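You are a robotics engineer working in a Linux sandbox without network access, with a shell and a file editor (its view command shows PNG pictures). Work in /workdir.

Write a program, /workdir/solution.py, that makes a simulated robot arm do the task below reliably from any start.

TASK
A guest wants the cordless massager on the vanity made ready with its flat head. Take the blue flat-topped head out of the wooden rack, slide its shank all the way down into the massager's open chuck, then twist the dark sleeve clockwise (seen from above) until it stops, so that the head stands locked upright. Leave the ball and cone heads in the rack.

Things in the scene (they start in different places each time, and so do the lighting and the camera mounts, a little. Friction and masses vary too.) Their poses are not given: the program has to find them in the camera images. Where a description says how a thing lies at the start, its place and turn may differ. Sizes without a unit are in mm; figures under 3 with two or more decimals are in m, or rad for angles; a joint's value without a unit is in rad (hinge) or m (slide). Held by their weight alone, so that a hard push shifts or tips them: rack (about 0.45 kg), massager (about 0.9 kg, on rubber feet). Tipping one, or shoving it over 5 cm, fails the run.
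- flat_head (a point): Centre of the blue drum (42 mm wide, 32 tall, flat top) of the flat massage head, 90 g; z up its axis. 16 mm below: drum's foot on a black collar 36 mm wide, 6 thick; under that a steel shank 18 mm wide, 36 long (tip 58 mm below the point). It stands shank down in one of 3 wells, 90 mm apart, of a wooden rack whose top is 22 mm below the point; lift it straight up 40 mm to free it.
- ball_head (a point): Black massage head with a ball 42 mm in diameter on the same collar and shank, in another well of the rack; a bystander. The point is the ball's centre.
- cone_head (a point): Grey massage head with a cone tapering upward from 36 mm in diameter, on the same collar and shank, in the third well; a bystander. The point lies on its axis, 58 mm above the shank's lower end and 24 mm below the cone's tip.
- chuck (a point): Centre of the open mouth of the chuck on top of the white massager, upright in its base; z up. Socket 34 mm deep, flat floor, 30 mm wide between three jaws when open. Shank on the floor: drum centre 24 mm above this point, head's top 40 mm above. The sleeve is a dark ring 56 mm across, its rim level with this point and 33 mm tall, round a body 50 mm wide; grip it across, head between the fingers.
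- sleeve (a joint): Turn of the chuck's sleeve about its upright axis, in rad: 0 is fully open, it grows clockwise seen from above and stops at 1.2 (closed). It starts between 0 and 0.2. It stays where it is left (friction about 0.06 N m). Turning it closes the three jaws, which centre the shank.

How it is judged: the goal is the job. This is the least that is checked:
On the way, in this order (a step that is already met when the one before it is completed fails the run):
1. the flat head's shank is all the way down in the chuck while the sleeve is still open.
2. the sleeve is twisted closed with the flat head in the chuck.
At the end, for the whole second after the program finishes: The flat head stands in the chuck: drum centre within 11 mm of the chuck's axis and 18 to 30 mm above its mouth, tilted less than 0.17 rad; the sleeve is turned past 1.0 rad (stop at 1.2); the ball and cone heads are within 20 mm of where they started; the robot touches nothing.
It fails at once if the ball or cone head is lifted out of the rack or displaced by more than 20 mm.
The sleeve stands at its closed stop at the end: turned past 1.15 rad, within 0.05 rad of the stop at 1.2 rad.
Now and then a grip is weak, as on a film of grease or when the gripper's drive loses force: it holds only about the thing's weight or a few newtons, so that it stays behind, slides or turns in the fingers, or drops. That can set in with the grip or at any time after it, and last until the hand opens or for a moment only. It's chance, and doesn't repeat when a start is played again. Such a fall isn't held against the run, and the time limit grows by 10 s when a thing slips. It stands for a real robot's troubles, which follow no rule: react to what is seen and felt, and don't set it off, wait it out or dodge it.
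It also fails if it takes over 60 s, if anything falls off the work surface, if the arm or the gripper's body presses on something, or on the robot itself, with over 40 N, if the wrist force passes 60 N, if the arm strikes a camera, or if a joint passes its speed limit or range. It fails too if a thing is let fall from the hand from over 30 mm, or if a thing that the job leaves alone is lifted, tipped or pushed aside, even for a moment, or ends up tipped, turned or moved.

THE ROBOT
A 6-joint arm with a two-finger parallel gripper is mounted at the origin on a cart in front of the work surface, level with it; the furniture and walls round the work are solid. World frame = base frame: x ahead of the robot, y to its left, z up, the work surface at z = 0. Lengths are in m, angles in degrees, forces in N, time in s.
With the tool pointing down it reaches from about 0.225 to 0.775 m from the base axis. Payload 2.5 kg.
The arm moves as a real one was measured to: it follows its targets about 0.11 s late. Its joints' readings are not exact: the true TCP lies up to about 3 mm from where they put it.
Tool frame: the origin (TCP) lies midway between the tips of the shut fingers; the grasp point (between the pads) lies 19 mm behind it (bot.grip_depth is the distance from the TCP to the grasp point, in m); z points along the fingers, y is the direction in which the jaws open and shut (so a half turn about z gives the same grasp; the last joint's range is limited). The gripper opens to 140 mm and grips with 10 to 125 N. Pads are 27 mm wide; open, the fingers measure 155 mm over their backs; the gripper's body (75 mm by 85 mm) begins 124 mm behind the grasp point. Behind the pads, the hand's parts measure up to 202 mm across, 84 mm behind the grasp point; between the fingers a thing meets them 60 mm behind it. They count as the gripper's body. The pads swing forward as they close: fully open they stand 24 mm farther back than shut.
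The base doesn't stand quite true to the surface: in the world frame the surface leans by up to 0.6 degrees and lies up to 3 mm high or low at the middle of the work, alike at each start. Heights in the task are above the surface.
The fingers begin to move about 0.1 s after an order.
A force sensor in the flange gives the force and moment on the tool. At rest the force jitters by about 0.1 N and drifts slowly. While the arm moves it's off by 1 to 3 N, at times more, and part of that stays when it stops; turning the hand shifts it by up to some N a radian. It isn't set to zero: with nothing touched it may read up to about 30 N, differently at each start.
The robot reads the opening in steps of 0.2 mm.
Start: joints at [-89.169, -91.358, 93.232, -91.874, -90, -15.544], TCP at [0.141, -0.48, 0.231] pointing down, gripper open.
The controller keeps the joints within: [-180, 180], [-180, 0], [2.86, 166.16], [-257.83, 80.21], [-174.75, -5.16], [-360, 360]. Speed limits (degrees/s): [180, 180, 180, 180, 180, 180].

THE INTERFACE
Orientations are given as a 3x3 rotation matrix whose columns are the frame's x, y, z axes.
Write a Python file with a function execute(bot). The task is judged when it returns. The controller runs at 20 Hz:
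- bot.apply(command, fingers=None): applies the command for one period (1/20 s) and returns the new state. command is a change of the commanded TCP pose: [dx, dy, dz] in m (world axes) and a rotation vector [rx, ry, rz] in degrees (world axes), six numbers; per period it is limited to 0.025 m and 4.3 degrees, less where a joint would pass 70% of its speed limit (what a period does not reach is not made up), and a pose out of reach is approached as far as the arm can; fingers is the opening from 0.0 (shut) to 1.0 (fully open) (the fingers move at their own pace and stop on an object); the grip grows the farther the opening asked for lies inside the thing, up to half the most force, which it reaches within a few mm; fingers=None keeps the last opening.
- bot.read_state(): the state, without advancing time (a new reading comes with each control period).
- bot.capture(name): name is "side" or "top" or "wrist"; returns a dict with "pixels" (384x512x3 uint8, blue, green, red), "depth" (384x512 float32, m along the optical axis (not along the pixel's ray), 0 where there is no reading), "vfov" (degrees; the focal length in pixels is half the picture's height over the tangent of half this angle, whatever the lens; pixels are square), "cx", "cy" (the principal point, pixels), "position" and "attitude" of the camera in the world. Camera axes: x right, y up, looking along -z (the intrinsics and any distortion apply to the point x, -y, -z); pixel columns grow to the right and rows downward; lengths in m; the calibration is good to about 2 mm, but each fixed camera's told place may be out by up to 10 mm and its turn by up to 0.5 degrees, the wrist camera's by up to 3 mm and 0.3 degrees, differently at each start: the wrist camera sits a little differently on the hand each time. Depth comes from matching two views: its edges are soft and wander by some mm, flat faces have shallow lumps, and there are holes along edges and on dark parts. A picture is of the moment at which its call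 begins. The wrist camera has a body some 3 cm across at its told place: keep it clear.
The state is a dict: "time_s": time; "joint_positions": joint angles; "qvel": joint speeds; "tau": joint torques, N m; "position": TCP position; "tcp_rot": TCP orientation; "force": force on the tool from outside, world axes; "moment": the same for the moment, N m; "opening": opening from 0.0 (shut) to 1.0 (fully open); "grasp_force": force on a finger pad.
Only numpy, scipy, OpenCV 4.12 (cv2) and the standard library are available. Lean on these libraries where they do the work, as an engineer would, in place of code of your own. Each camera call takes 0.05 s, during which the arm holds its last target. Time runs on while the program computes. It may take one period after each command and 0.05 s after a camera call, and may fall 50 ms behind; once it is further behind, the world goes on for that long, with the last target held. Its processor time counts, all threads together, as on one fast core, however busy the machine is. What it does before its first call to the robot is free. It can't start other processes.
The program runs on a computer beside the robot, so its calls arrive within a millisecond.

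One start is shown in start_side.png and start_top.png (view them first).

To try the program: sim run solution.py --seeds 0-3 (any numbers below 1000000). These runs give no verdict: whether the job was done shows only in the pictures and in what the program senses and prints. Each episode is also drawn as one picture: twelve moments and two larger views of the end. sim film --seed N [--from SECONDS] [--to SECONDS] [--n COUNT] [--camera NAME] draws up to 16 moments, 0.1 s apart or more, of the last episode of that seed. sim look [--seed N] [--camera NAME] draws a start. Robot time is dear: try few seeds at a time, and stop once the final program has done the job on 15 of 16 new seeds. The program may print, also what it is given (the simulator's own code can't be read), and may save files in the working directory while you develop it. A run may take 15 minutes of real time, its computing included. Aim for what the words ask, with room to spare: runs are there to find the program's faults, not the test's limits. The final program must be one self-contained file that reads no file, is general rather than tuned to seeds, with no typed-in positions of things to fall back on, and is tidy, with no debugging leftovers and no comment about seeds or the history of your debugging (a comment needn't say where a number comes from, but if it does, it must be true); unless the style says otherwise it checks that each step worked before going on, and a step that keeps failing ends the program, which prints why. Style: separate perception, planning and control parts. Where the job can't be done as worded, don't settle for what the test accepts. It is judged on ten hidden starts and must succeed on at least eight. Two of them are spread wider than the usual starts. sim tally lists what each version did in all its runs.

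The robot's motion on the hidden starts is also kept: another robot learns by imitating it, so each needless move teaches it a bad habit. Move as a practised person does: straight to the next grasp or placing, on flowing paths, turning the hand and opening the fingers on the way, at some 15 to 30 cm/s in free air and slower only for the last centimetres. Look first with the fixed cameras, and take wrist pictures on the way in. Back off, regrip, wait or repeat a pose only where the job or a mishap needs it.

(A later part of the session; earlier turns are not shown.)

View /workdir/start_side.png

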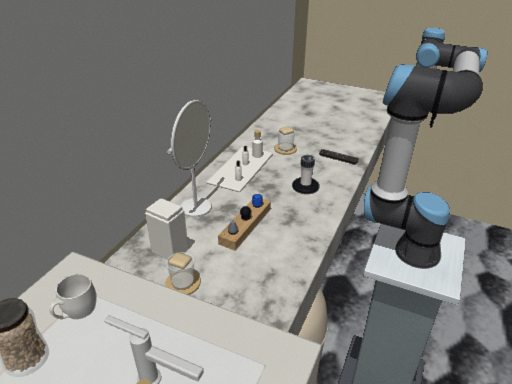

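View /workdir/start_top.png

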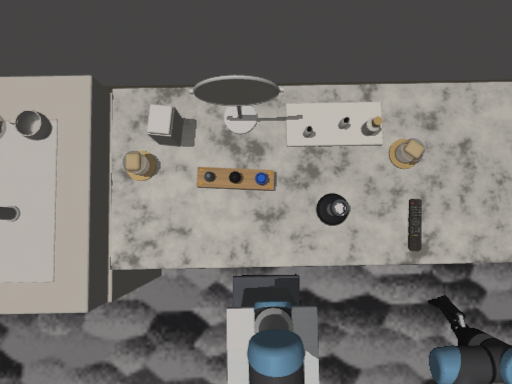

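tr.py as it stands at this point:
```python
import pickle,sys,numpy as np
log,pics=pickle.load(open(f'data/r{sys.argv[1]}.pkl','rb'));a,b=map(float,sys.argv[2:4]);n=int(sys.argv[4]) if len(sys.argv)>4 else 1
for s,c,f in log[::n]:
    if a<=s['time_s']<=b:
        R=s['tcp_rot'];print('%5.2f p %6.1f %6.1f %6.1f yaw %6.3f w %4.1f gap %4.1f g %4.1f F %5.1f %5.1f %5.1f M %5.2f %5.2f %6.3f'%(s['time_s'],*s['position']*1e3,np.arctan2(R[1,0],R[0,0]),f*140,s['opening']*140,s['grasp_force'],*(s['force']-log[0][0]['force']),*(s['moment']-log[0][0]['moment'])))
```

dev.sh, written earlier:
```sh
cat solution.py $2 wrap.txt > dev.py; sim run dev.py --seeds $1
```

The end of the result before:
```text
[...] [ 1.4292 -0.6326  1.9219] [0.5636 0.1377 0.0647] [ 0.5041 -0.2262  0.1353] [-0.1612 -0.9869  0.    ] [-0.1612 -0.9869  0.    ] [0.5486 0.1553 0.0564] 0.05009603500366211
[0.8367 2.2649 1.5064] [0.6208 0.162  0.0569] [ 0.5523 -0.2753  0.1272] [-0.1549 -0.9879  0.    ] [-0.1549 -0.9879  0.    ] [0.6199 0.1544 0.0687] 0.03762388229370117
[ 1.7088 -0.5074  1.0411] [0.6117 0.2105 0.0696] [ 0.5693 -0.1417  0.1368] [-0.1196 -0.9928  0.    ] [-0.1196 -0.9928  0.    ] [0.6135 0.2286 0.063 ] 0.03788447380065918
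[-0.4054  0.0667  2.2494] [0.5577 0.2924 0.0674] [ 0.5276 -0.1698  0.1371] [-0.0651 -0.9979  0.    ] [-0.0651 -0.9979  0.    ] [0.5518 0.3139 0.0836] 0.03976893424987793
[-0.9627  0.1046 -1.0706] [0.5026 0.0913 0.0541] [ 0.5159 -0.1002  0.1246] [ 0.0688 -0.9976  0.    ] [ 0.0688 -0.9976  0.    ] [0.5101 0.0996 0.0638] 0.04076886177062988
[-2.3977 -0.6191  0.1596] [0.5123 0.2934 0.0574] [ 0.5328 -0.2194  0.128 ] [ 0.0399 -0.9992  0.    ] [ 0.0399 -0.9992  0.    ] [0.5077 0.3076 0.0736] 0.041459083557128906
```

```bash
cd /workdir; sh dev.sh 0-7
```

```text
seed 0: ran (13.6 s)
  peaks (forces smoothed over 0.04 s; joint_speed as a share of its limit): {'wrist_N': 13.68, 'joint_speed': 0.35}
  printed:
       plan_grasp (array([-0.1572, -0.9876,  0.    ]), array([ 0.,  0., -1.])) 7ms
       held [ -0.5   0.2 -15.6] [ 0.  0. -1.]   held [ -0.7   0.3 -15.6] [ 0.  0. -1.]   held [ -0.5   0.2 -15.5] [ 0.  0. -1.]   seat [ 0.2 -0.2 24.5] 0.003
       twist True 1.181 Mz med 0.092 max-before 0.108 last [0.0913 0.4281] Fxy max 7.7
       seat [-0.5  0.4 24.5] 0.013
    Done: the flat head stands locked in the chuck.
    log 4771326 t 12.3
seed 1: ran (13.8 s)
  peaks (forces smoothed over 0.04 s; joint_speed as a share of its limit): {'wrist_N': 12.66, 'joint_speed': 0.35}
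  printed:
       plan_grasp (array([-0.1607, -0.987 ,  0.    ]), array([ 0.,  0., -1.])) 6ms
       held [  0.2   0.1 -15.2] [ 0.  0. -1.]   held [  0.5   0.2 -15.3] [ 0.  0. -1.]   held [  0.7   0.2 -15.1] [ 0.  0. -1.]   seat [ 0.2 -0.1 24.3] 0.019
       twist True 1.118 Mz med 0.126 max-before 0.155 last [0.1469 0.3816] Fxy max 4.9
       seat [-0.2 -0.4 24.4] 0.011
    Done: the flat head stands locked in the chuck.
    log 4719319 t 12.5
seed 2: ran (13.6 s)
  peaks (forces smoothed over 0.04 s; joint_speed as a share of its limit): {'wrist_N': 15.14, 'joint_speed': 0.35}
  printed:
       plan_grasp (array([-0.1189, -0.9929,  0.    ]), array([ 0.,  0., -1.])) 4ms
       held [ -0.6   0.2 -15.1] [ 0.  0. -1.]   held [ -0.7  -0.1 -15.1] [ 0.  0. -1.]   held [ -0.4   0.  -14.9] [ 0.  0. -1.]   seat [ 0.1 -0.1 24.2] 0.02
       twist True 1.106 Mz med 0.070 max-before 0.095 last [0.0694 0.2901] Fxy max 8.5
       seat [-0.6 -0.4 24.2] 0.007
    Done: the flat head stands locked in the chuck.
    log 4618397 t 12.3
seed 3: ran (13.8 s)
  peaks (forces smoothed over 0.04 s; joint_speed as a share of its limit): {'wrist_N': 13.67, 'joint_speed': 0.35}
  printed:
       plan_grasp (array([-0.0646, -0.9979,  0.    ]), array([ 0.,  0., -1.])) 5ms
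       held [ -0.3   0.2 -15.5] [ 0.  0. -1.]   held [ -0.1   0.3 -15.6] [ 0.  0. -1.]   held [ -0.2   0.2 -15.5] [ 0.  0. -1.]   seat [ 0.2 -0.3 24.5] 0.013
       twist True 1.018 Mz med 0.077 max-before 0.093 last [0.1675 0.3787] Fxy max 8.5
       seat [-0.9 -0.4 24.7] 0.007
    Done: the flat head stands locked in the chuck.
    log 4766015 t 12.5
seed 4: ran (12.1 s)
  peaks (forces smoothed over 0.04 s; joint_speed as a share of its limit): {'wrist_N': 14.13, 'joint_speed': 0.35}
  printed:
       plan_grasp (array([ 0.0523, -0.9986,  0.    ]), array([ 0.,  0., -1.])) 5ms
       held [ -0.    0.3 -15.6] [ 0.  0. -1.]   held [ -0.    0.3 -15.5] [ 0.  0. -1.]   held [  0.3   0.3 -15.4] [ 0.  0. -1.]   seat [ 0.1 -0.1 24.7] 0.004
       twist True 1.018 Mz med 0.106 max-before 0.126 last [0.0987 0.3021] Fxy max 8.9
       seat [-0.9 -0.9 24.6] 0.02
    Done: the flat head stands locked in the chuck.
    log 4749222 t 10.8
seed 5: ran (14.4 s)
  peaks (forces smoothed over 0.04 s; joint_speed as a share of its limit): {'wrist_N': 17.75, 'joint_speed': 0.35}
  printed:
       plan_grasp (array([ 0.0395, -0.9992,  0.    ]), array([ 0.,  0., -1.])) 5ms
       held [ -0.2   0.4 -15.5] [ 0.  0. -1.]   held [ -0.1   0.3 -15.9] [ 0.  0. -1.]   held [  0.    0.2 -15.8] [ 0.  0. -1.]   seat [ 0.4  0.  24.4] 0.023
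       twist True 1.156 Mz med 0.078 max-before 0.168 last [0.1773 0.4279] Fxy max 9.8
       seat [ 0.9 -0.3 24.6] 0.025
    Done: the flat head stands locked in the chuck.
    log 4507192 t 13.1
seed 6: ran (17.4 s)
  peaks (forces smoothed over 0.04 s; joint_speed as a share of its limit): {'wrist_N': 14.24, 'joint_speed': 0.35}
  printed:
       plan_grasp (array([ 0.2762, -0.9611,  0.    ]), array([ 0.,  0., -1.])) 4ms
       held [  0.    0.3 -15.4] [ 0.  0. -1.]   held [ -0.1   0.4 -15.4] [ 0.  0. -1.]   held [  0.    0.1 -15.3] [ 0.  0. -1.]   seat [ 0.2 -0.1 24.6] 0.019
       twist True 0.352 Mz med 0.129 max-before 0.173 last [0.1835 0.2056] Fxy max 8.5
    Mishap: the sleeve sticks short of its stop
       twist True 0.297 Mz med 0.112 max-before 0.174 last [0.1818 0.2212] Fxy max 5.5
    Mishap: the sleeve sticks short of its stop
       twist True 0.272 Mz med 0.120 max-before 0.160 last [0.176 0.206] Fxy max 4.7
    Mishap: the sleeve sticks short of its stop
       twist True 0.061 Mz med 0.094 max-before 0.111 last [0.1111 0.3674] Fxy max 1.4
       seat [-0.8 -0.6 24.6] 0.025
    Done: the flat head stands locked in the chuck.
    log 4567448 t 16.1
seed 7: ran (14.4 s)
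  peaks (forces smoothed over 0.04 s; joint_speed as a share of its limit): {'wrist_N': 13.85, 'joint_speed': 0.35}
  printed:
       plan_grasp (array([ 0.1214, -0.9926,  0.    ]), array([ 0.,  0., -1.])) 7ms
       held [ -0.2   0.2 -15.7] [ 0.  0. -1.]   held [ -0.2   0.2 -15.6] [ 0.  0. -1.]   held [ -0.    0.2 -15.6] [ 0.  0. -1.]   seat [ 0.2  0.1 25.2] 0.018
       twist True 0.952 Mz med 0.131 max-before 0.186 last [0.1912 0.2073] Fxy max 5.5
       seat [ 0.3  0.2 24.8] 0.022
    Done: the flat head stands locked in the chuck.
    log 4722377 t 13.1
seed 0 drawn, picture: /workdir/pics/film_16_0.png
seed 1 drawn, picture: /workdir/pics/film_16_1.png
seed 2 drawn, picture: /workdir/pics/film_16_2.png
seed 3 drawn, picture: /workdir/pics/film_16_3.png
seed 4 drawn, picture: /workdir/pics/film_16_4.png
seed 5 drawn, picture: /workdir/pics/film_16_5.png
seed 6 drawn, picture: /workdir/pics/film_16_6.png
seed 7 drawn, picture: /workdir/pics/film_16_7.png
8 run
```

```bash
cd /workdir; cat > tw.py <<'E'
import pickle,sys,numpy as np
for k in sys.argv[1:]:
  log,pics=pickle.load(open(f'data/r{k}.pkl','rb'));print(k)
  i=[i for i,(s,c,f) in enumerate(log) if abs(f*140-60)<.1][0]
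  L=lambda q:np.array([q['force'],q['moment']])@q['tcp_rot'];z=L(log[i][0]);s0=log[i+4][0]
  for s,c,f in log[i:i+48]:
    R=s0['tcp_rot'].T@s['tcp_rot'];print('%5.2f p %4.1f %4.1f %4.1f a %5.3f w %2.0f gap %4.1f g %4.1f F %5.1f %5.1f %5.1f M %5.2f %5.2f %6.3f'%(s['time_s'],*(s['position']-s0['position'])*1e3,np.arctan2(R[1,0],R[0,0]),f*140,s['opening']*140,s['grasp_force'],*(L(s)-z).ravel()))
E
python3 tw.py 4722377 4567448 4507192; python3 tr.py 4722377 7.2 9
```

View /workdir/pics/film_16_7.png

```text
4722377
10.60 p  0.1  0.1  3.1 a -0.000 w 60 gap 78.0 g  0.0 F   0.0   0.0   0.0 M  0.00  0.00  0.000
10.65 p  0.1  0.1  1.2 a -0.000 w 58 gap 78.0 g  0.0 F  -0.2   0.0  -0.9 M  0.02  0.01  0.002
10.70 p  0.1  0.1  0.4 a -0.000 w 56 gap 68.1 g  0.0 F  -0.1  -0.1  -0.6 M  0.01  0.02  0.003
10.75 p  0.2  0.1  0.1 a -0.000 w 54 gap 58.6 g  0.0 F   0.0   0.2  -0.9 M -0.02  0.02  0.003
10.80 p  0.0  0.0  0.0 a -0.000 w 48 gap 56.1 g  2.0 F  -0.9   4.6  -4.8 M -1.44 -0.32 -0.001
10.85 p -0.1 -0.1  0.1 a 0.000 w 48 gap 54.6 g 14.1 F  -1.9   4.6  -5.6 M -1.65 -0.43 -0.013
10.90 p  0.0 -0.1  0.5 a 0.000 w 48 gap 52.5 g 62.1 F  -1.9   3.8  -8.7 M -1.59 -0.48 -0.010
10.95 p  0.0 -0.1  0.5 a 0.000 w 48 gap 52.5 g 62.1 F  -2.0   4.7  -9.2 M -1.82 -0.57 -0.030
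11.00 p  0.0 -0.1  0.5 a 0.001 w 48 gap 52.5 g 62.2 F  -2.4   4.3  -9.0 M -1.82 -0.55 -0.073
11.05 p  0.0 -0.1  0.5 a 0.007 w 48 gap 52.5 g 62.2 F  -2.1   4.7  -9.3 M -1.83 -0.52 -0.075
11.10 p -0.0 -0.1  0.5 a 0.022 w 48 gap 52.5 g 62.2 F  -1.8   4.6  -9.2 M -1.79 -0.48 -0.078
11.15 p -0.0 -0.1  0.5 a 0.050 w 48 gap 52.5 g 62.2 F  -1.3   4.5  -9.8 M -1.78 -0.41 -0.079
11.20 p -0.0 -0.1  0.4 a 0.090 w 48 gap 52.5 g 62.3 F  -1.1   4.3 -10.3 M -1.76 -0.34 -0.088
11.25 p -0.1 -0.1  0.4 a 0.138 w 48 gap 52.5 g 62.3 F  -0.5   3.8 -10.2 M -1.75 -0.27 -0.084
11.30 p -0.1 -0.1  0.4 a 0.189 w 48 gap 52.5 g 62.3 F  -0.7   2.7 -10.4 M -1.72 -0.21 -0.104
11.35 p -0.1 -0.1  0.4 a 0.243 w 48 gap 52.5 g 62.3 F   0.1   1.6 -10.4 M -1.70 -0.11 -0.107
11.40 p -0.1 -0.1  0.4 a 0.297 w 48 gap 52.5 g 62.3 F   0.0   0.9 -10.2 M -1.69 -0.03 -0.116
11.45 p -0.1 -0.1  0.4 a 0.352 w 48 gap 52.5 g 62.3 F  -0.1   0.3 -10.8 M -1.72  0.02 -0.118
11.50 p -0.2 -0.1  0.4 a 0.407 w 48 gap 52.5 g 62.4 F  -0.1  -0.6 -10.8 M -1.72  0.10 -0.125
11.55 p -0.2 -0.1  0.4 a 0.462 w 48 gap 52.5 g 62.4 F   1.1  -0.3 -11.7 M -1.75  0.19 -0.117
11.60 p -0.2 -0.1  0.4 a 0.517 w 48 gap 52.5 g 62.4 F   0.7  -1.6 -12.0 M -1.77  0.24 -0.134
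11.65 p -0.2 -0.1  0.4 a 0.572 w 48 gap 52.5 g 62.4 F  -0.5  -1.4 -11.8 M -1.80  0.30 -0.143
11.70 p -0.2 -0.1  0.4 a 0.627 w 48 gap 52.5 g 62.4 F   0.2  -1.9 -12.3 M -1.82  0.40 -0.144
11.75 p -0.2 -0.1  0.4 a 0.682 w 48 gap 52.5 g 62.5 F   0.5  -2.5 -12.6 M -1.84  0.45 -0.152
11.80 p -0.2 -0.0  0.4 a 0.737 w 48 gap 52.5 g 62.5 F   0.9  -2.8 -12.1 M -1.86  0.56 -0.155
11.85 p -0.2 -0.0  0.4 a 0.790 w 48 gap 52.5 g 62.5 F  -0.1  -3.3 -11.9 M -1.88  0.63 -0.158
11.90 p -0.2 -0.0  0.4 a 0.838 w 48 gap 52.5 g 62.5 F  -0.7  -2.8 -12.6 M -1.88  0.71 -0.171
11.95 p -0.1 -0.0  0.4 a 0.879 w 48 gap 52.5 g 62.5 F  -0.2  -4.2 -12.6 M -1.91  0.79 -0.172
12.00 p -0.1 -0.0  0.4 a 0.911 w 48 gap 52.5 g 62.5 F  -0.3  -4.1 -12.6 M -1.93  0.85 -0.174
12.05 p -0.1 -0.1  0.4 a 0.935 w 48 gap 52.5 g 62.6 F  -0.1  -4.1 -13.0 M -1.97  0.92 -0.179
12.10 p -0.1 -0.1  0.4 a 0.952 w 48 gap 52.5 g 62.6 F  -0.1  -4.7 -13.1 M -2.01  0.96 -0.195
12.15 p -0.1 -0.1  0.4 a 0.966 w 78 gap 52.5 g 62.6 F  -0.1  -4.5 -13.1 M -2.07  0.99 -0.188
12.20 p -0.1 -0.1  0.4 a 0.975 w 78 gap 52.5 g 62.6 F  -0.2  -4.6 -13.1 M -2.09  1.02 -0.187
12.25 p -0.1  0.0 -0.2 a 0.979 w 78 gap 62.2 g  0.0 F  -3.9 -10.1  -1.1 M  0.26 -0.10 -0.127
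12.30 p  0.0 -0.0 -0.4 a 0.981 w 78 gap 74.7 g  0.0 F  -3.7  -9.9  -1.0 M  0.23 -0.08 -0.131
12.35 p  0.0 -0.0 -0.4 a 0.982 w 78 gap 77.9 g  0.0 F  -3.3 -10.0  -0.5 M  0.23 -0.07 -0.122
12.40 p -0.0  0.0  0.0 a 0.982 w 78 gap 78.0 g  0.0 F  -3.2  -9.5  -0.3 M  0.22 -0.07 -0.122
12.45 p -0.1  0.1  1.4 a 0.982 w 78 gap 78.0 g  0.0 F  -2.8  -9.4  -0.3 M  0.22 -0.06 -0.120
12.50 p -0.2  0.1  4.2 a 0.982 w 78 gap 78.0 g  0.0 F  -2.7  -8.6   0.2 M  0.20 -0.07 -0.115
12.55 p -0.2  0.1  9.1 a 0.982 w 78 gap 78.0 g  0.0 F  -3.5  -8.8   1.3 M  0.20 -0.10 -0.112
12.60 p -0.2  0.1 16.1 a 0.982 w 78 gap 78.0 g  0.0 F  -3.6  -9.9   1.5 M  0.21 -0.08 -0.112
12.65 p -0.1  0.1 25.1 a 0.982 w 78 gap 78.0 g  0.0 F  -4.0  -8.5   0.1 M  0.21 -0.07 -0.119
12.70 p -0.0  0.0 35.7 a 0.982 w 78 gap 78.0 g  0.0 F  -2.5  -9.3  -0.4 M  0.23 -0.06 -0.119
12.75 p  0.1 -0.1 47.2 a 0.982 w 78 gap 78.0 g  0.0 F  -3.6  -9.7  -0.7 M  0.22 -0.08 -0.124
12.80 p  0.2 -0.1 58.8 a 0.982 w 78 gap 78.0 g  0.0 F  -2.9 -10.0  -0.7 M  0.22 -0.07 -0.118
12.85 p  0.3 -0.2 69.5 a 0.982 w 78 gap 78.0 g  0.0 F  -3.8  -8.9  -0.5 M  0.21 -0.09 -0.122
12.90 p  0.4 -0.2 78.8 a 0.982 w 78 gap 78.0 g  0.0 F  -3.0  -8.6  -2.3 M  0.21 -0.06 -0.109
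12.95 p  0.4 -0.2 86.1 a 0.982 w 78 gap 78.0 g  0.0 F  -3.2  -8.7  -1.8 M  0.20 -0.07 -0.107
4567448
 9.20 p  0.2  0.2  3.1 a -0.000 w 60 gap 78.0 g  0.0 F   0.0   0.0   0.0 M  0.00  0.00  0.000
 9.25 p  0.2  0.2  1.2 a -0.000 w 58 gap 78.0 g  0.0 F   0.0  -0.4  -0.8 M -0.01 -0.01  0.007
 9.30 p  0.2  0.2  0.4 a -0.000 w 56 gap 68.1 g  0.0 F   0.4  -0.4  -0.8 M  0.01 -0.00  0.005
 9.35 p  0.3  0.2  0.0 a -0.000 w 54 gap 58.6 g  0.0 F   0.4  -0.7  -0.7 M -0.01 -0.01  0.001
 9.40 p  0.0  0.0  0.0 a -0.000 w 48 gap 56.3 g  5.8 F  -0.4   5.2  -6.6 M -1.94 -0.36  0.049
 9.45 p  0.0 -0.0  0.2 a 0.000 w 48 gap 54.9 g 26.6 F  -1.1   5.8  -8.2 M -2.32 -0.54  0.036
 9.50 p  0.1 -0.1  0.5 a -0.000 w 48 gap 53.3 g 61.3 F  -1.4   7.3 -12.1 M -2.83 -0.78  0.017
 9.55 p  0.0 -0.1  0.5 a 0.000 w 48 gap 53.3 g 61.4 F  -2.1   7.4 -12.4 M -2.76 -0.77  0.026
 9.60 p  0.0 -0.1  0.5 a 0.001 w 48 gap 53.3 g 61.2 F  -1.6   6.6 -12.2 M -2.66 -0.73 -0.069
 9.65 p -0.0 -0.1  0.5 a 0.007 w 48 gap 53.3 g 61.2 F  -2.3   6.6 -12.1 M -2.62 -0.74 -0.074
 9.70 p -0.0 -0.1  0.5 a 0.022 w 48 gap 53.3 g 61.2 F  -2.2   6.5 -11.7 M -2.54 -0.69 -0.070
 9.75 p -0.1 -0.1  0.5 a 0.050 w 48 gap 53.3 g 61.2 F  -1.6   7.1 -11.8 M -2.52 -0.64 -0.088
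 9.80 p -0.1 -0.1  0.5 a 0.090 w 48 gap 53.3 g 61.2 F  -1.8   6.9 -12.4 M -2.51 -0.55 -0.082
 9.85 p -0.2 -0.1  0.5 a 0.138 w 48 gap 53.3 g 61.2 F  -1.6   7.6 -11.6 M -2.48 -0.42 -0.093
 9.90 p -0.2 -0.1  0.5 a 0.189 w 48 gap 53.3 g 61.2 F  -1.5   7.7 -12.2 M -2.47 -0.33 -0.110
 9.95 p -0.2 -0.1  0.5 a 0.243 w 48 gap 53.3 g 61.2 F   0.4   7.6 -11.5 M -2.41 -0.19 -0.129
10.00 p -0.3 -0.1  0.4 a 0.297 w 48 gap 53.3 g 61.2 F   0.2   7.8 -11.4 M -2.33 -0.07 -0.139
10.05 p -0.3 -0.1  0.4 a 0.352 w 48 gap 53.3 g 61.2 F   0.7   7.6 -12.9 M -2.32 -0.03 -0.162
10.10 p -0.3 -0.1  0.4 a 0.405 w 78 gap 53.3 g 61.2 F   2.0   8.4 -12.8 M -2.27  0.08 -0.214
10.15 p -0.4 -0.1  0.4 a 0.439 w 78 gap 53.3 g 61.2 F   2.6   7.5 -12.7 M -2.22  0.14 -0.198
10.20 p -0.4  0.0 -0.0 a 0.455 w 78 gap 63.2 g  0.0 F   2.8   2.6  -1.6 M -0.09  0.05 -0.148
10.25 p -0.3  0.1 -0.2 a 0.462 w 78 gap 75.5 g  0.0 F   2.7   2.8  -1.3 M -0.09  0.06 -0.134
10.30 p -0.3  0.0 -0.2 a 0.464 w 78 gap 77.9 g  0.0 F   2.8   2.7  -1.3 M -0.10  0.07 -0.137
10.35 p -0.3  0.0 -0.2 a 0.463 w 78 gap 78.0 g  0.0 F   2.6   3.3  -1.0 M -0.10  0.07 -0.146
10.40 p -0.3  0.0 -0.2 a 0.457 w 78 gap 78.0 g  0.0 F   2.9   3.5  -1.5 M -0.12  0.06 -0.153
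10.45 p -0.3  0.0 -0.2 a 0.444 w 78 gap 78.0 g  0.0 F   2.1   3.2  -1.1 M -0.11  0.06 -0.135
10.50 p -0.3  0.0 -0.2 a 0.421 w 78 gap 78.0 g  0.0 F   1.7   2.7  -1.6 M -0.11  0.05 -0.114
10.55 p -0.3  0.0 -0.2 a 0.389 w 78 gap 78.0 g  0.0 F   1.6   2.5  -1.4 M -0.10  0.03 -0.106
10.60 p -0.3  0.0 -0.2 a 0.349 w 78 gap 78.0 g  0.0 F   1.7   2.5  -1.3 M -0.09  0.04 -0.101
10.65 p -0.3  0.0 -0.2 a 0.301 w 78 gap 78.0 g  0.0 F   2.1   2.1  -1.3 M -0.09  0.03 -0.097
10.70 p -0.3  0.0 -0.2 a 0.250 w 78 gap 78.0 g  0.0 F   1.3   1.7  -1.7 M -0.11 -0.00 -0.076
10.75 p -0.3  0.0 -0.2 a 0.198 w 78 gap 78.0 g  0.0 F   1.5   2.0  -0.9 M -0.07  0.01 -0.063
10.80 p -0.3  0.0 -0.2 a 0.148 w 78 gap 78.0 g  0.0 F   0.1   0.7  -0.8 M -0.04 -0.02 -0.013
10.85 p -0.3  0.0 -0.2 a 0.103 w 78 gap 78.0 g  0.0 F   0.3   0.2  -1.7 M -0.03 -0.02 -0.015
10.90 p -0.3  0.0 -0.2 a 0.066 w 78 gap 78.0 g  0.0 F   0.4   0.8  -1.3 M -0.04 -0.00 -0.031
10.95 p -0.3  0.0 -0.2 a 0.039 w 78 gap 78.0 g  0.0 F  -0.5   0.9  -0.9 M -0.03 -0.02 -0.019
11.00 p -0.3  0.0 -0.2 a 0.020 w 60 gap 78.0 g  0.0 F  -0.3  -0.1  -1.6 M -0.01 -0.03  0.011
11.05 p -0.3  0.0 -0.2 a 0.009 w 58 gap 78.0 g  0.0 F  -0.6   0.3  -1.4 M -0.02 -0.03  0.008
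11.10 p -0.3  0.0 -0.2 a 0.004 w 56 gap 68.1 g  0.0 F  -0.5  -0.2  -1.0 M -0.01 -0.02  0.012
11.15 p -0.3  0.0 -0.2 a 0.002 w 54 gap 58.6 g  0.0 F  -0.4  -0.2  -0.8 M -0.01 -0.02  0.014
11.20 p -0.3  0.0 -0.2 a 0.001 w 48 gap 56.1 g  0.0 F  -0.1  -0.6  -1.2 M -0.01 -0.02  0.010
11.25 p -0.3  0.0 -0.1 a 0.000 w 48 gap 54.3 g  8.9 F  -1.0   0.8  -2.8 M -0.40 -0.19 -0.036
11.30 p -0.3 -0.0  0.2 a -0.000 w 48 gap 52.1 g 62.0 F  -1.7   2.5  -8.6 M -1.06 -0.54 -0.004
11.35 p -0.3 -0.0  0.2 a 0.000 w 48 gap 52.1 g 62.0 F  -1.6   2.3  -8.0 M -1.02 -0.50 -0.007
11.40 p -0.3 -0.0  0.2 a 0.001 w 48 gap 52.1 g 62.0 F  -1.6   2.4  -8.4 M -1.02 -0.49 -0.061
11.45 p -0.3 -0.0  0.2 a 0.007 w 48 gap 52.1 g 62.0 F  -1.6   2.3  -8.6 M -1.03 -0.51 -0.055
11.50 p -0.3 -0.0  0.2 a 0.022 w 48 gap 52.1 g 62.1 F  -1.8   2.3  -8.7 M -1.05 -0.52 -0.055
11.55 p -0.3 -0.0  0.2 a 0.050 w 48 gap 52.1 g 62.1 F  -1.8   2.6  -9.3 M -1.08 -0.50 -0.068
4507192
 9.80 p -0.1  0.1  3.1 a 0.000 w 60 gap 78.0 g  0.0 F   0.0   0.0   0.0 M  0.00  0.00  0.000
 9.85 p -0.1  0.1  1.3 a 0.000 w 58 gap 78.0 g  0.0 F  -0.0   0.3  -0.9 M -0.01  0.00 -0.004
 9.90 p -0.1  0.0  0.4 a 0.000 w 56 gap 68.1 g  0.0 F  -0.5   0.5  -0.6 M -0.02  0.02 -0.009
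 9.95 p -0.0  0.0  0.1 a -0.000 w 54 gap 58.6 g  0.0 F   0.2  -0.1  -0.7 M -0.01  0.03  0.008
10.00 p  0.0  0.0  0.0 a 0.000 w 48 gap 56.1 g  0.0 F  -0.0   0.2  -0.7 M -0.01  0.03  0.012
10.05 p -0.1 -0.1  0.1 a 0.000 w 48 gap 54.4 g 10.9 F  -1.1   2.6  -4.2 M -1.01 -0.30  0.069
10.10 p -0.1 -0.1  0.5 a 0.000 w 48 gap 52.1 g 61.9 F  -2.7   4.7  -9.2 M -1.77 -0.77  0.047
10.15 p -0.1 -0.1  0.5 a 0.000 w 48 gap 52.1 g 61.8 F  -2.1   4.1  -8.8 M -1.64 -0.65  0.039
10.20 p -0.1 -0.1  0.4 a 0.001 w 48 gap 52.1 g 61.8 F  -1.8   4.1  -8.8 M -1.62 -0.64 -0.059
10.25 p -0.1 -0.1  0.4 a 0.007 w 48 gap 52.1 g 61.8 F  -1.6   4.1  -9.1 M -1.62 -0.60 -0.059
10.30 p -0.1 -0.1  0.4 a 0.022 w 48 gap 52.1 g 61.8 F  -1.6   3.5  -9.3 M -1.58 -0.58 -0.038
10.35 p -0.1 -0.1  0.4 a 0.050 w 48 gap 52.1 g 61.9 F  -2.4   4.0 -10.8 M -1.61 -0.61 -0.075
10.40 p -0.2 -0.1  0.4 a 0.090 w 48 gap 52.1 g 61.9 F  -1.9   3.5 -10.8 M -1.65 -0.53 -0.055
10.45 p -0.2 -0.1  0.4 a 0.138 w 48 gap 52.1 g 61.9 F  -3.0   3.2 -11.1 M -1.71 -0.50 -0.085
10.50 p -0.2 -0.1  0.4 a 0.189 w 48 gap 52.1 g 61.9 F  -3.2   2.0 -11.3 M -1.70 -0.42 -0.062
10.55 p -0.2 -0.1  0.4 a 0.243 w 48 gap 52.1 g 62.0 F  -1.8   1.1 -11.7 M -1.68 -0.31 -0.019
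10.60 p -0.3 -0.1  0.4 a 0.297 w 48 gap 52.1 g 62.0 F  -2.0   0.8 -11.8 M -1.71 -0.22 -0.029
10.65 p -0.3 -0.0  0.4 a 0.352 w 48 gap 52.1 g 62.0 F  -2.6   0.1 -12.0 M -1.74 -0.16 -0.024
10.70 p -0.3 -0.0  0.4 a 0.407 w 48 gap 52.1 g 62.0 F  -1.9  -0.6 -12.7 M -1.74 -0.08 -0.012
10.75 p -0.3  0.0  0.4 a 0.462 w 48 gap 52.1 g 62.0 F  -2.8  -1.0 -13.1 M -1.83 -0.01 -0.020
10.80 p -0.3  0.0  0.4 a 0.517 w 48 gap 52.1 g 62.1 F  -3.3  -1.8 -13.6 M -1.85  0.03 -0.044
10.85 p -0.3  0.1  0.4 a 0.572 w 48 gap 52.1 g 62.1 F  -3.2  -2.3 -13.8 M -1.85  0.13 -0.032
10.90 p -0.3  0.1  0.4 a 0.627 w 48 gap 52.1 g 62.1 F  -2.9  -2.1 -13.8 M -1.91  0.21 -0.039
10.95 p -0.3  0.1  0.4 a 0.682 w 48 gap 52.1 g 62.1 F  -4.3  -3.3 -13.7 M -1.95  0.31 -0.057
11.00 p -0.3  0.1  0.4 a 0.737 w 48 gap 52.1 g 62.1 F  -4.0  -3.5 -13.4 M -2.02  0.45 -0.056
11.05 p -0.3  0.1  0.4 a 0.790 w 48 gap 52.1 g 62.1 F  -4.7  -4.2 -14.8 M -1.99  0.53 -0.067
11.10 p -0.3  0.1  0.4 a 0.838 w 48 gap 52.1 g 62.1 F  -4.8  -4.0 -14.0 M -2.05  0.67 -0.083
11.15 p -0.3  0.2  0.4 a 0.879 w 48 gap 52.1 g 62.1 F  -4.7  -4.3 -13.9 M -2.08  0.81 -0.085
11.20 p -0.3  0.2  0.4 a 0.911 w 48 gap 52.1 g 62.1 F  -4.8  -4.7 -14.7 M -2.09  0.91 -0.098
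11.25 p -0.3  0.2  0.4 a 0.935 w 48 gap 52.1 g 62.1 F  -4.5  -4.5 -15.1 M -2.13  1.02 -0.086
11.30 p -0.2  0.2  0.4 a 0.952 w 48 gap 52.1 g 62.1 F  -4.7  -3.7 -14.8 M -2.25  1.12 -0.121
11.35 p -0.2  0.2  0.4 a 0.967 w 48 gap 52.1 g 62.2 F  -4.8  -4.4 -14.4 M -2.30  1.22 -0.120
11.40 p -0.2  0.2  0.4 a 0.980 w 48 gap 52.1 g 62.2 F  -4.5  -3.6 -14.5 M -2.36  1.32 -0.131
11.45 p -0.2  0.2  0.4 a 0.993 w 48 gap 52.1 g 62.2 F  -4.0  -3.6 -15.4 M -2.37  1.40 -0.134
11.50 p -0.2  0.2  0.4 a 1.006 w 48 gap 52.1 g 62.3 F  -3.3  -3.6 -14.9 M -2.44  1.53 -0.113
11.55 p -0.2  0.2  0.4 a 1.019 w 48 gap 52.1 g 62.3 F  -4.0  -4.0 -15.4 M -2.45  1.56 -0.142
11.60 p -0.2  0.2  0.4 a 1.031 w 48 gap 52.1 g 62.3 F  -3.9  -3.0 -15.5 M -2.51  1.62 -0.162
11.65 p -0.1  0.2  0.4 a 1.044 w 48 gap 52.1 g 62.3 F  -4.2  -3.8 -15.9 M -2.52  1.72 -0.144
11.70 p -0.1  0.2  0.4 a 1.056 w 48 gap 52.1 g 62.3 F  -3.9  -3.3 -15.9 M -2.55  1.77 -0.173
11.75 p -0.1  0.2  0.4 a 1.069 w 48 gap 52.1 g 62.3 F  -3.1  -4.9 -13.8 M -2.07  1.57 -0.131
11.80 p  0.0  0.1  0.4 a 1.081 w 48 gap 52.1 g 62.2 F  -3.5  -5.2 -13.8 M -2.05  1.56 -0.133
11.85 p  0.1  0.1  0.4 a 1.094 w 48 gap 52.1 g 62.2 F  -4.3  -5.2 -14.1 M -2.04  1.56 -0.153
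11.90 p  0.1  0.1  0.4 a 1.106 w 48 gap 52.1 g 62.2 F  -4.7  -5.8 -13.8 M -2.01  1.55 -0.163
11.95 p  0.2  0.1  0.4 a 1.119 w 48 gap 52.1 g 62.2 F  -5.0  -5.4 -13.2 M -1.99  1.54 -0.174
12.00 p  0.2  0.1  0.4 a 1.131 w 48 gap 52.1 g 62.2 F  -5.5  -5.9 -14.2 M -1.93  1.52 -0.175
12.05 p  0.3  0.1  0.4 a 1.144 w 48 gap 52.1 g 62.1 F  -5.6  -5.6 -13.8 M -1.94  1.55 -0.184
12.10 p  0.4  0.1  0.4 a 1.156 w 48 gap 52.1 g 62.0 F  -7.1  -7.1 -12.6 M -1.41  1.14 -0.434
12.15 p  0.6 -0.0  0.4 a 1.168 w 78 gap 52.1 g 61.8 F  -8.5  -9.4 -11.1 M -0.78  0.60 -0.443
 7.20 p  567.5  142.3  199.8 yaw -1.449 w 34.0 gap 39.3 g 61.5 F  -0.1  -0.6   0.2 M -0.01 -0.01  0.015
 7.25 p  569.3  128.4  199.8 yaw -1.449 w 34.0 gap 39.3 g 61.5 F   0.2  -0.6  -0.3 M -0.01 -0.01  0.015
 7.30 p  571.1  114.5  199.9 yaw -1.449 w 34.0 gap 39.3 g 61.5 F   1.0  -0.1   0.6 M -0.00 -0.03  0.019
 7.35 p  572.8  100.6  199.9 yaw -1.449 w 34.0 gap 39.3 g 61.5 F   1.4   0.5  -0.7 M -0.00 -0.02  0.022
 7.40 p  574.5   86.7  199.8 yaw -1.449 w 34.0 gap 39.3 g 61.5 F   0.4   0.3  -1.3 M  0.02 -0.01  0.025
 7.45 p  576.2   72.8  199.8 yaw -1.449 w 34.0 gap 39.3 g 61.5 F   0.1  -0.5  -0.7 M  0.00 -0.01  0.016
 7.50 p  578.0   58.9  199.9 yaw -1.449 w 34.0 gap 39.3 g 61.5 F  -0.2  -0.3  -0.7 M -0.00 -0.01  0.015
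 7.55 p  579.7   45.1  199.9 yaw -1.449 w 34.0 gap 39.3 g 61.5 F   0.1  -0.5  -0.1 M  0.00 -0.03  0.020
 7.60 p  581.4   31.2  199.9 yaw -1.449 w 34.0 gap 39.3 g 61.5 F   0.7   0.7   0.1 M -0.01 -0.02  0.016
 7.65 p  583.2   17.3  199.9 yaw -1.449 w 34.0 gap 39.3 g 61.5 F   1.0   0.4  -1.4 M -0.01 -0.00  0.026
 7.70 p  584.9    3.4  199.9 yaw -1.449 w 34.0 gap 39.3 g 61.5 F   0.2   0.4  -0.2 M  0.00  0.00  0.011
 7.75 p  586.7  -10.5  199.9 yaw -1.449 w 34.0 gap 39.3 g 61.5 F   0.4   0.0  -1.5 M  0.00  0.01  0.008
 7.80 p  588.4  -24.4  199.8 yaw -1.449 w 34.0 gap 39.3 g 61.5 F   0.8   0.4   0.2 M -0.00 -0.02  0.027
 7.85 p  590.1  -38.3  199.9 yaw -1.449 w 34.0 gap 39.3 g 61.5 F   0.9   0.2  -0.8 M -0.00 -0.01  0.019
 7.90 p  591.9  -52.1  199.9 yaw -1.449 w 34.0 gap 39.3 g 61.5 F   0.1  -0.1  -1.1 M -0.00  0.00  0.013
 7.95 p  593.6  -66.0  199.9 yaw -1.449 w 34.0 gap 39.3 g 61.5 F   0.1  -0.1  -0.2 M -0.01 -0.00  0.018
 8.00 p  595.3  -79.9  199.9 yaw -1.449 w 34.0 gap 39.3 g 61.5 F  -0.3  -0.7   0.1 M -0.01 -0.00  0.016
 8.05 p  597.1  -93.8  200.0 yaw -1.449 w 34.0 gap 39.3 g 61.5 F  -0.1   0.1  -0.3 M -0.00 -0.01  0.023
 8.10 p  598.8 -107.7  200.0 yaw -1.449 w 34.0 gap 39.3 g 61.5 F  -0.4   0.3  -0.4 M -0.00  0.01  0.012
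 8.15 p  600.6 -121.6  200.0 yaw -1.449 w 34.0 gap 39.3 g 61.5 F  -0.5   0.0  -0.5 M -0.01 -0.01  0.021
 8.20 p  602.3 -135.5  200.0 yaw -1.449 w 34.0 gap 39.3 g 61.5 F   0.3  -0.4  -1.4 M -0.02 -0.00  0.007
 8.30 p  605.0 -158.6  199.8 yaw -1.450 w 34.0 gap 39.3 g 61.5 F   0.1  -0.9  -0.4 M -0.03  0.00  0.016
 8.35 p  606.1 -167.4  199.9 yaw -1.449 w 34.0 gap 39.3 g 61.5 F   1.7   0.8  -1.7 M  0.19 -0.00  0.014
 8.40 p  607.5 -178.2  200.3 yaw -1.449 w 34.0 gap 39.3 g 61.5 F  -0.3   0.2  -0.9 M  0.03 -0.01  0.014
 8.45 p  608.8 -189.5  201.1 yaw -1.449 w 34.0 gap 39.3 g 61.5 F   0.6  -0.7  -1.3 M -0.12 -0.03  0.015
 8.50 p  609.8 -199.7  202.3 yaw -1.449 w 34.0 gap 39.3 g 61.5 F   0.0  -1.4  -0.7 M -0.21 -0.03  0.018
 8.55 p  610.6 -207.8  203.9 yaw -1.450 w 34.0 gap 39.3 g 61.5 F   0.6  -1.6   0.2 M -0.24 -0.04  0.004
 8.60 p  611.1 -213.7  205.6 yaw -1.450 w 34.0 gap 39.3 g 61.5 F   0.5  -1.9   0.1 M -0.21 -0.03  0.018
 8.65 p  611.4 -217.3  206.7 yaw -1.450 w 34.0 gap 39.3 g 61.5 F   0.2  -1.2  -0.4 M -0.17 -0.00  0.006
 8.70 p  611.5 -219.3  207.2 yaw -1.450 w 34.0 gap 39.3 g 61.5 F   0.3  -0.9  -0.1 M -0.10 -0.01  0.011
 8.75 p  611.7 -220.2  206.8 yaw -1.450 w 34.0 gap 39.3 g 61.5 F   0.3  -0.5  -0.1 M -0.06 -0.01  0.015
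 8.80 p  611.7 -220.5  205.4 yaw -1.449 w 34.0 gap 39.3 g 61.5 F   0.2  -0.1  -0.4 M -0.02 -0.01  0.019
 8.85 p  611.7 -220.6  203.1 yaw -1.449 w 34.0 gap 39.3 g 61.5 F   0.7   0.0  -0.2 M -0.01 -0.01  0.024
 8.95 p  611.6 -220.5  197.6 yaw -1.449 w 34.0 gap 39.3 g 61.5 F   0.3  -0.4  -0.1 M -0.01 -0.00  0.021
 9.00 p  611.7 -220.6  195.3 yaw -1.449 w 34.0 gap 39.3 g 61.5 F   0.3   0.4   0.3 M  0.00 -0.01  0.021
```

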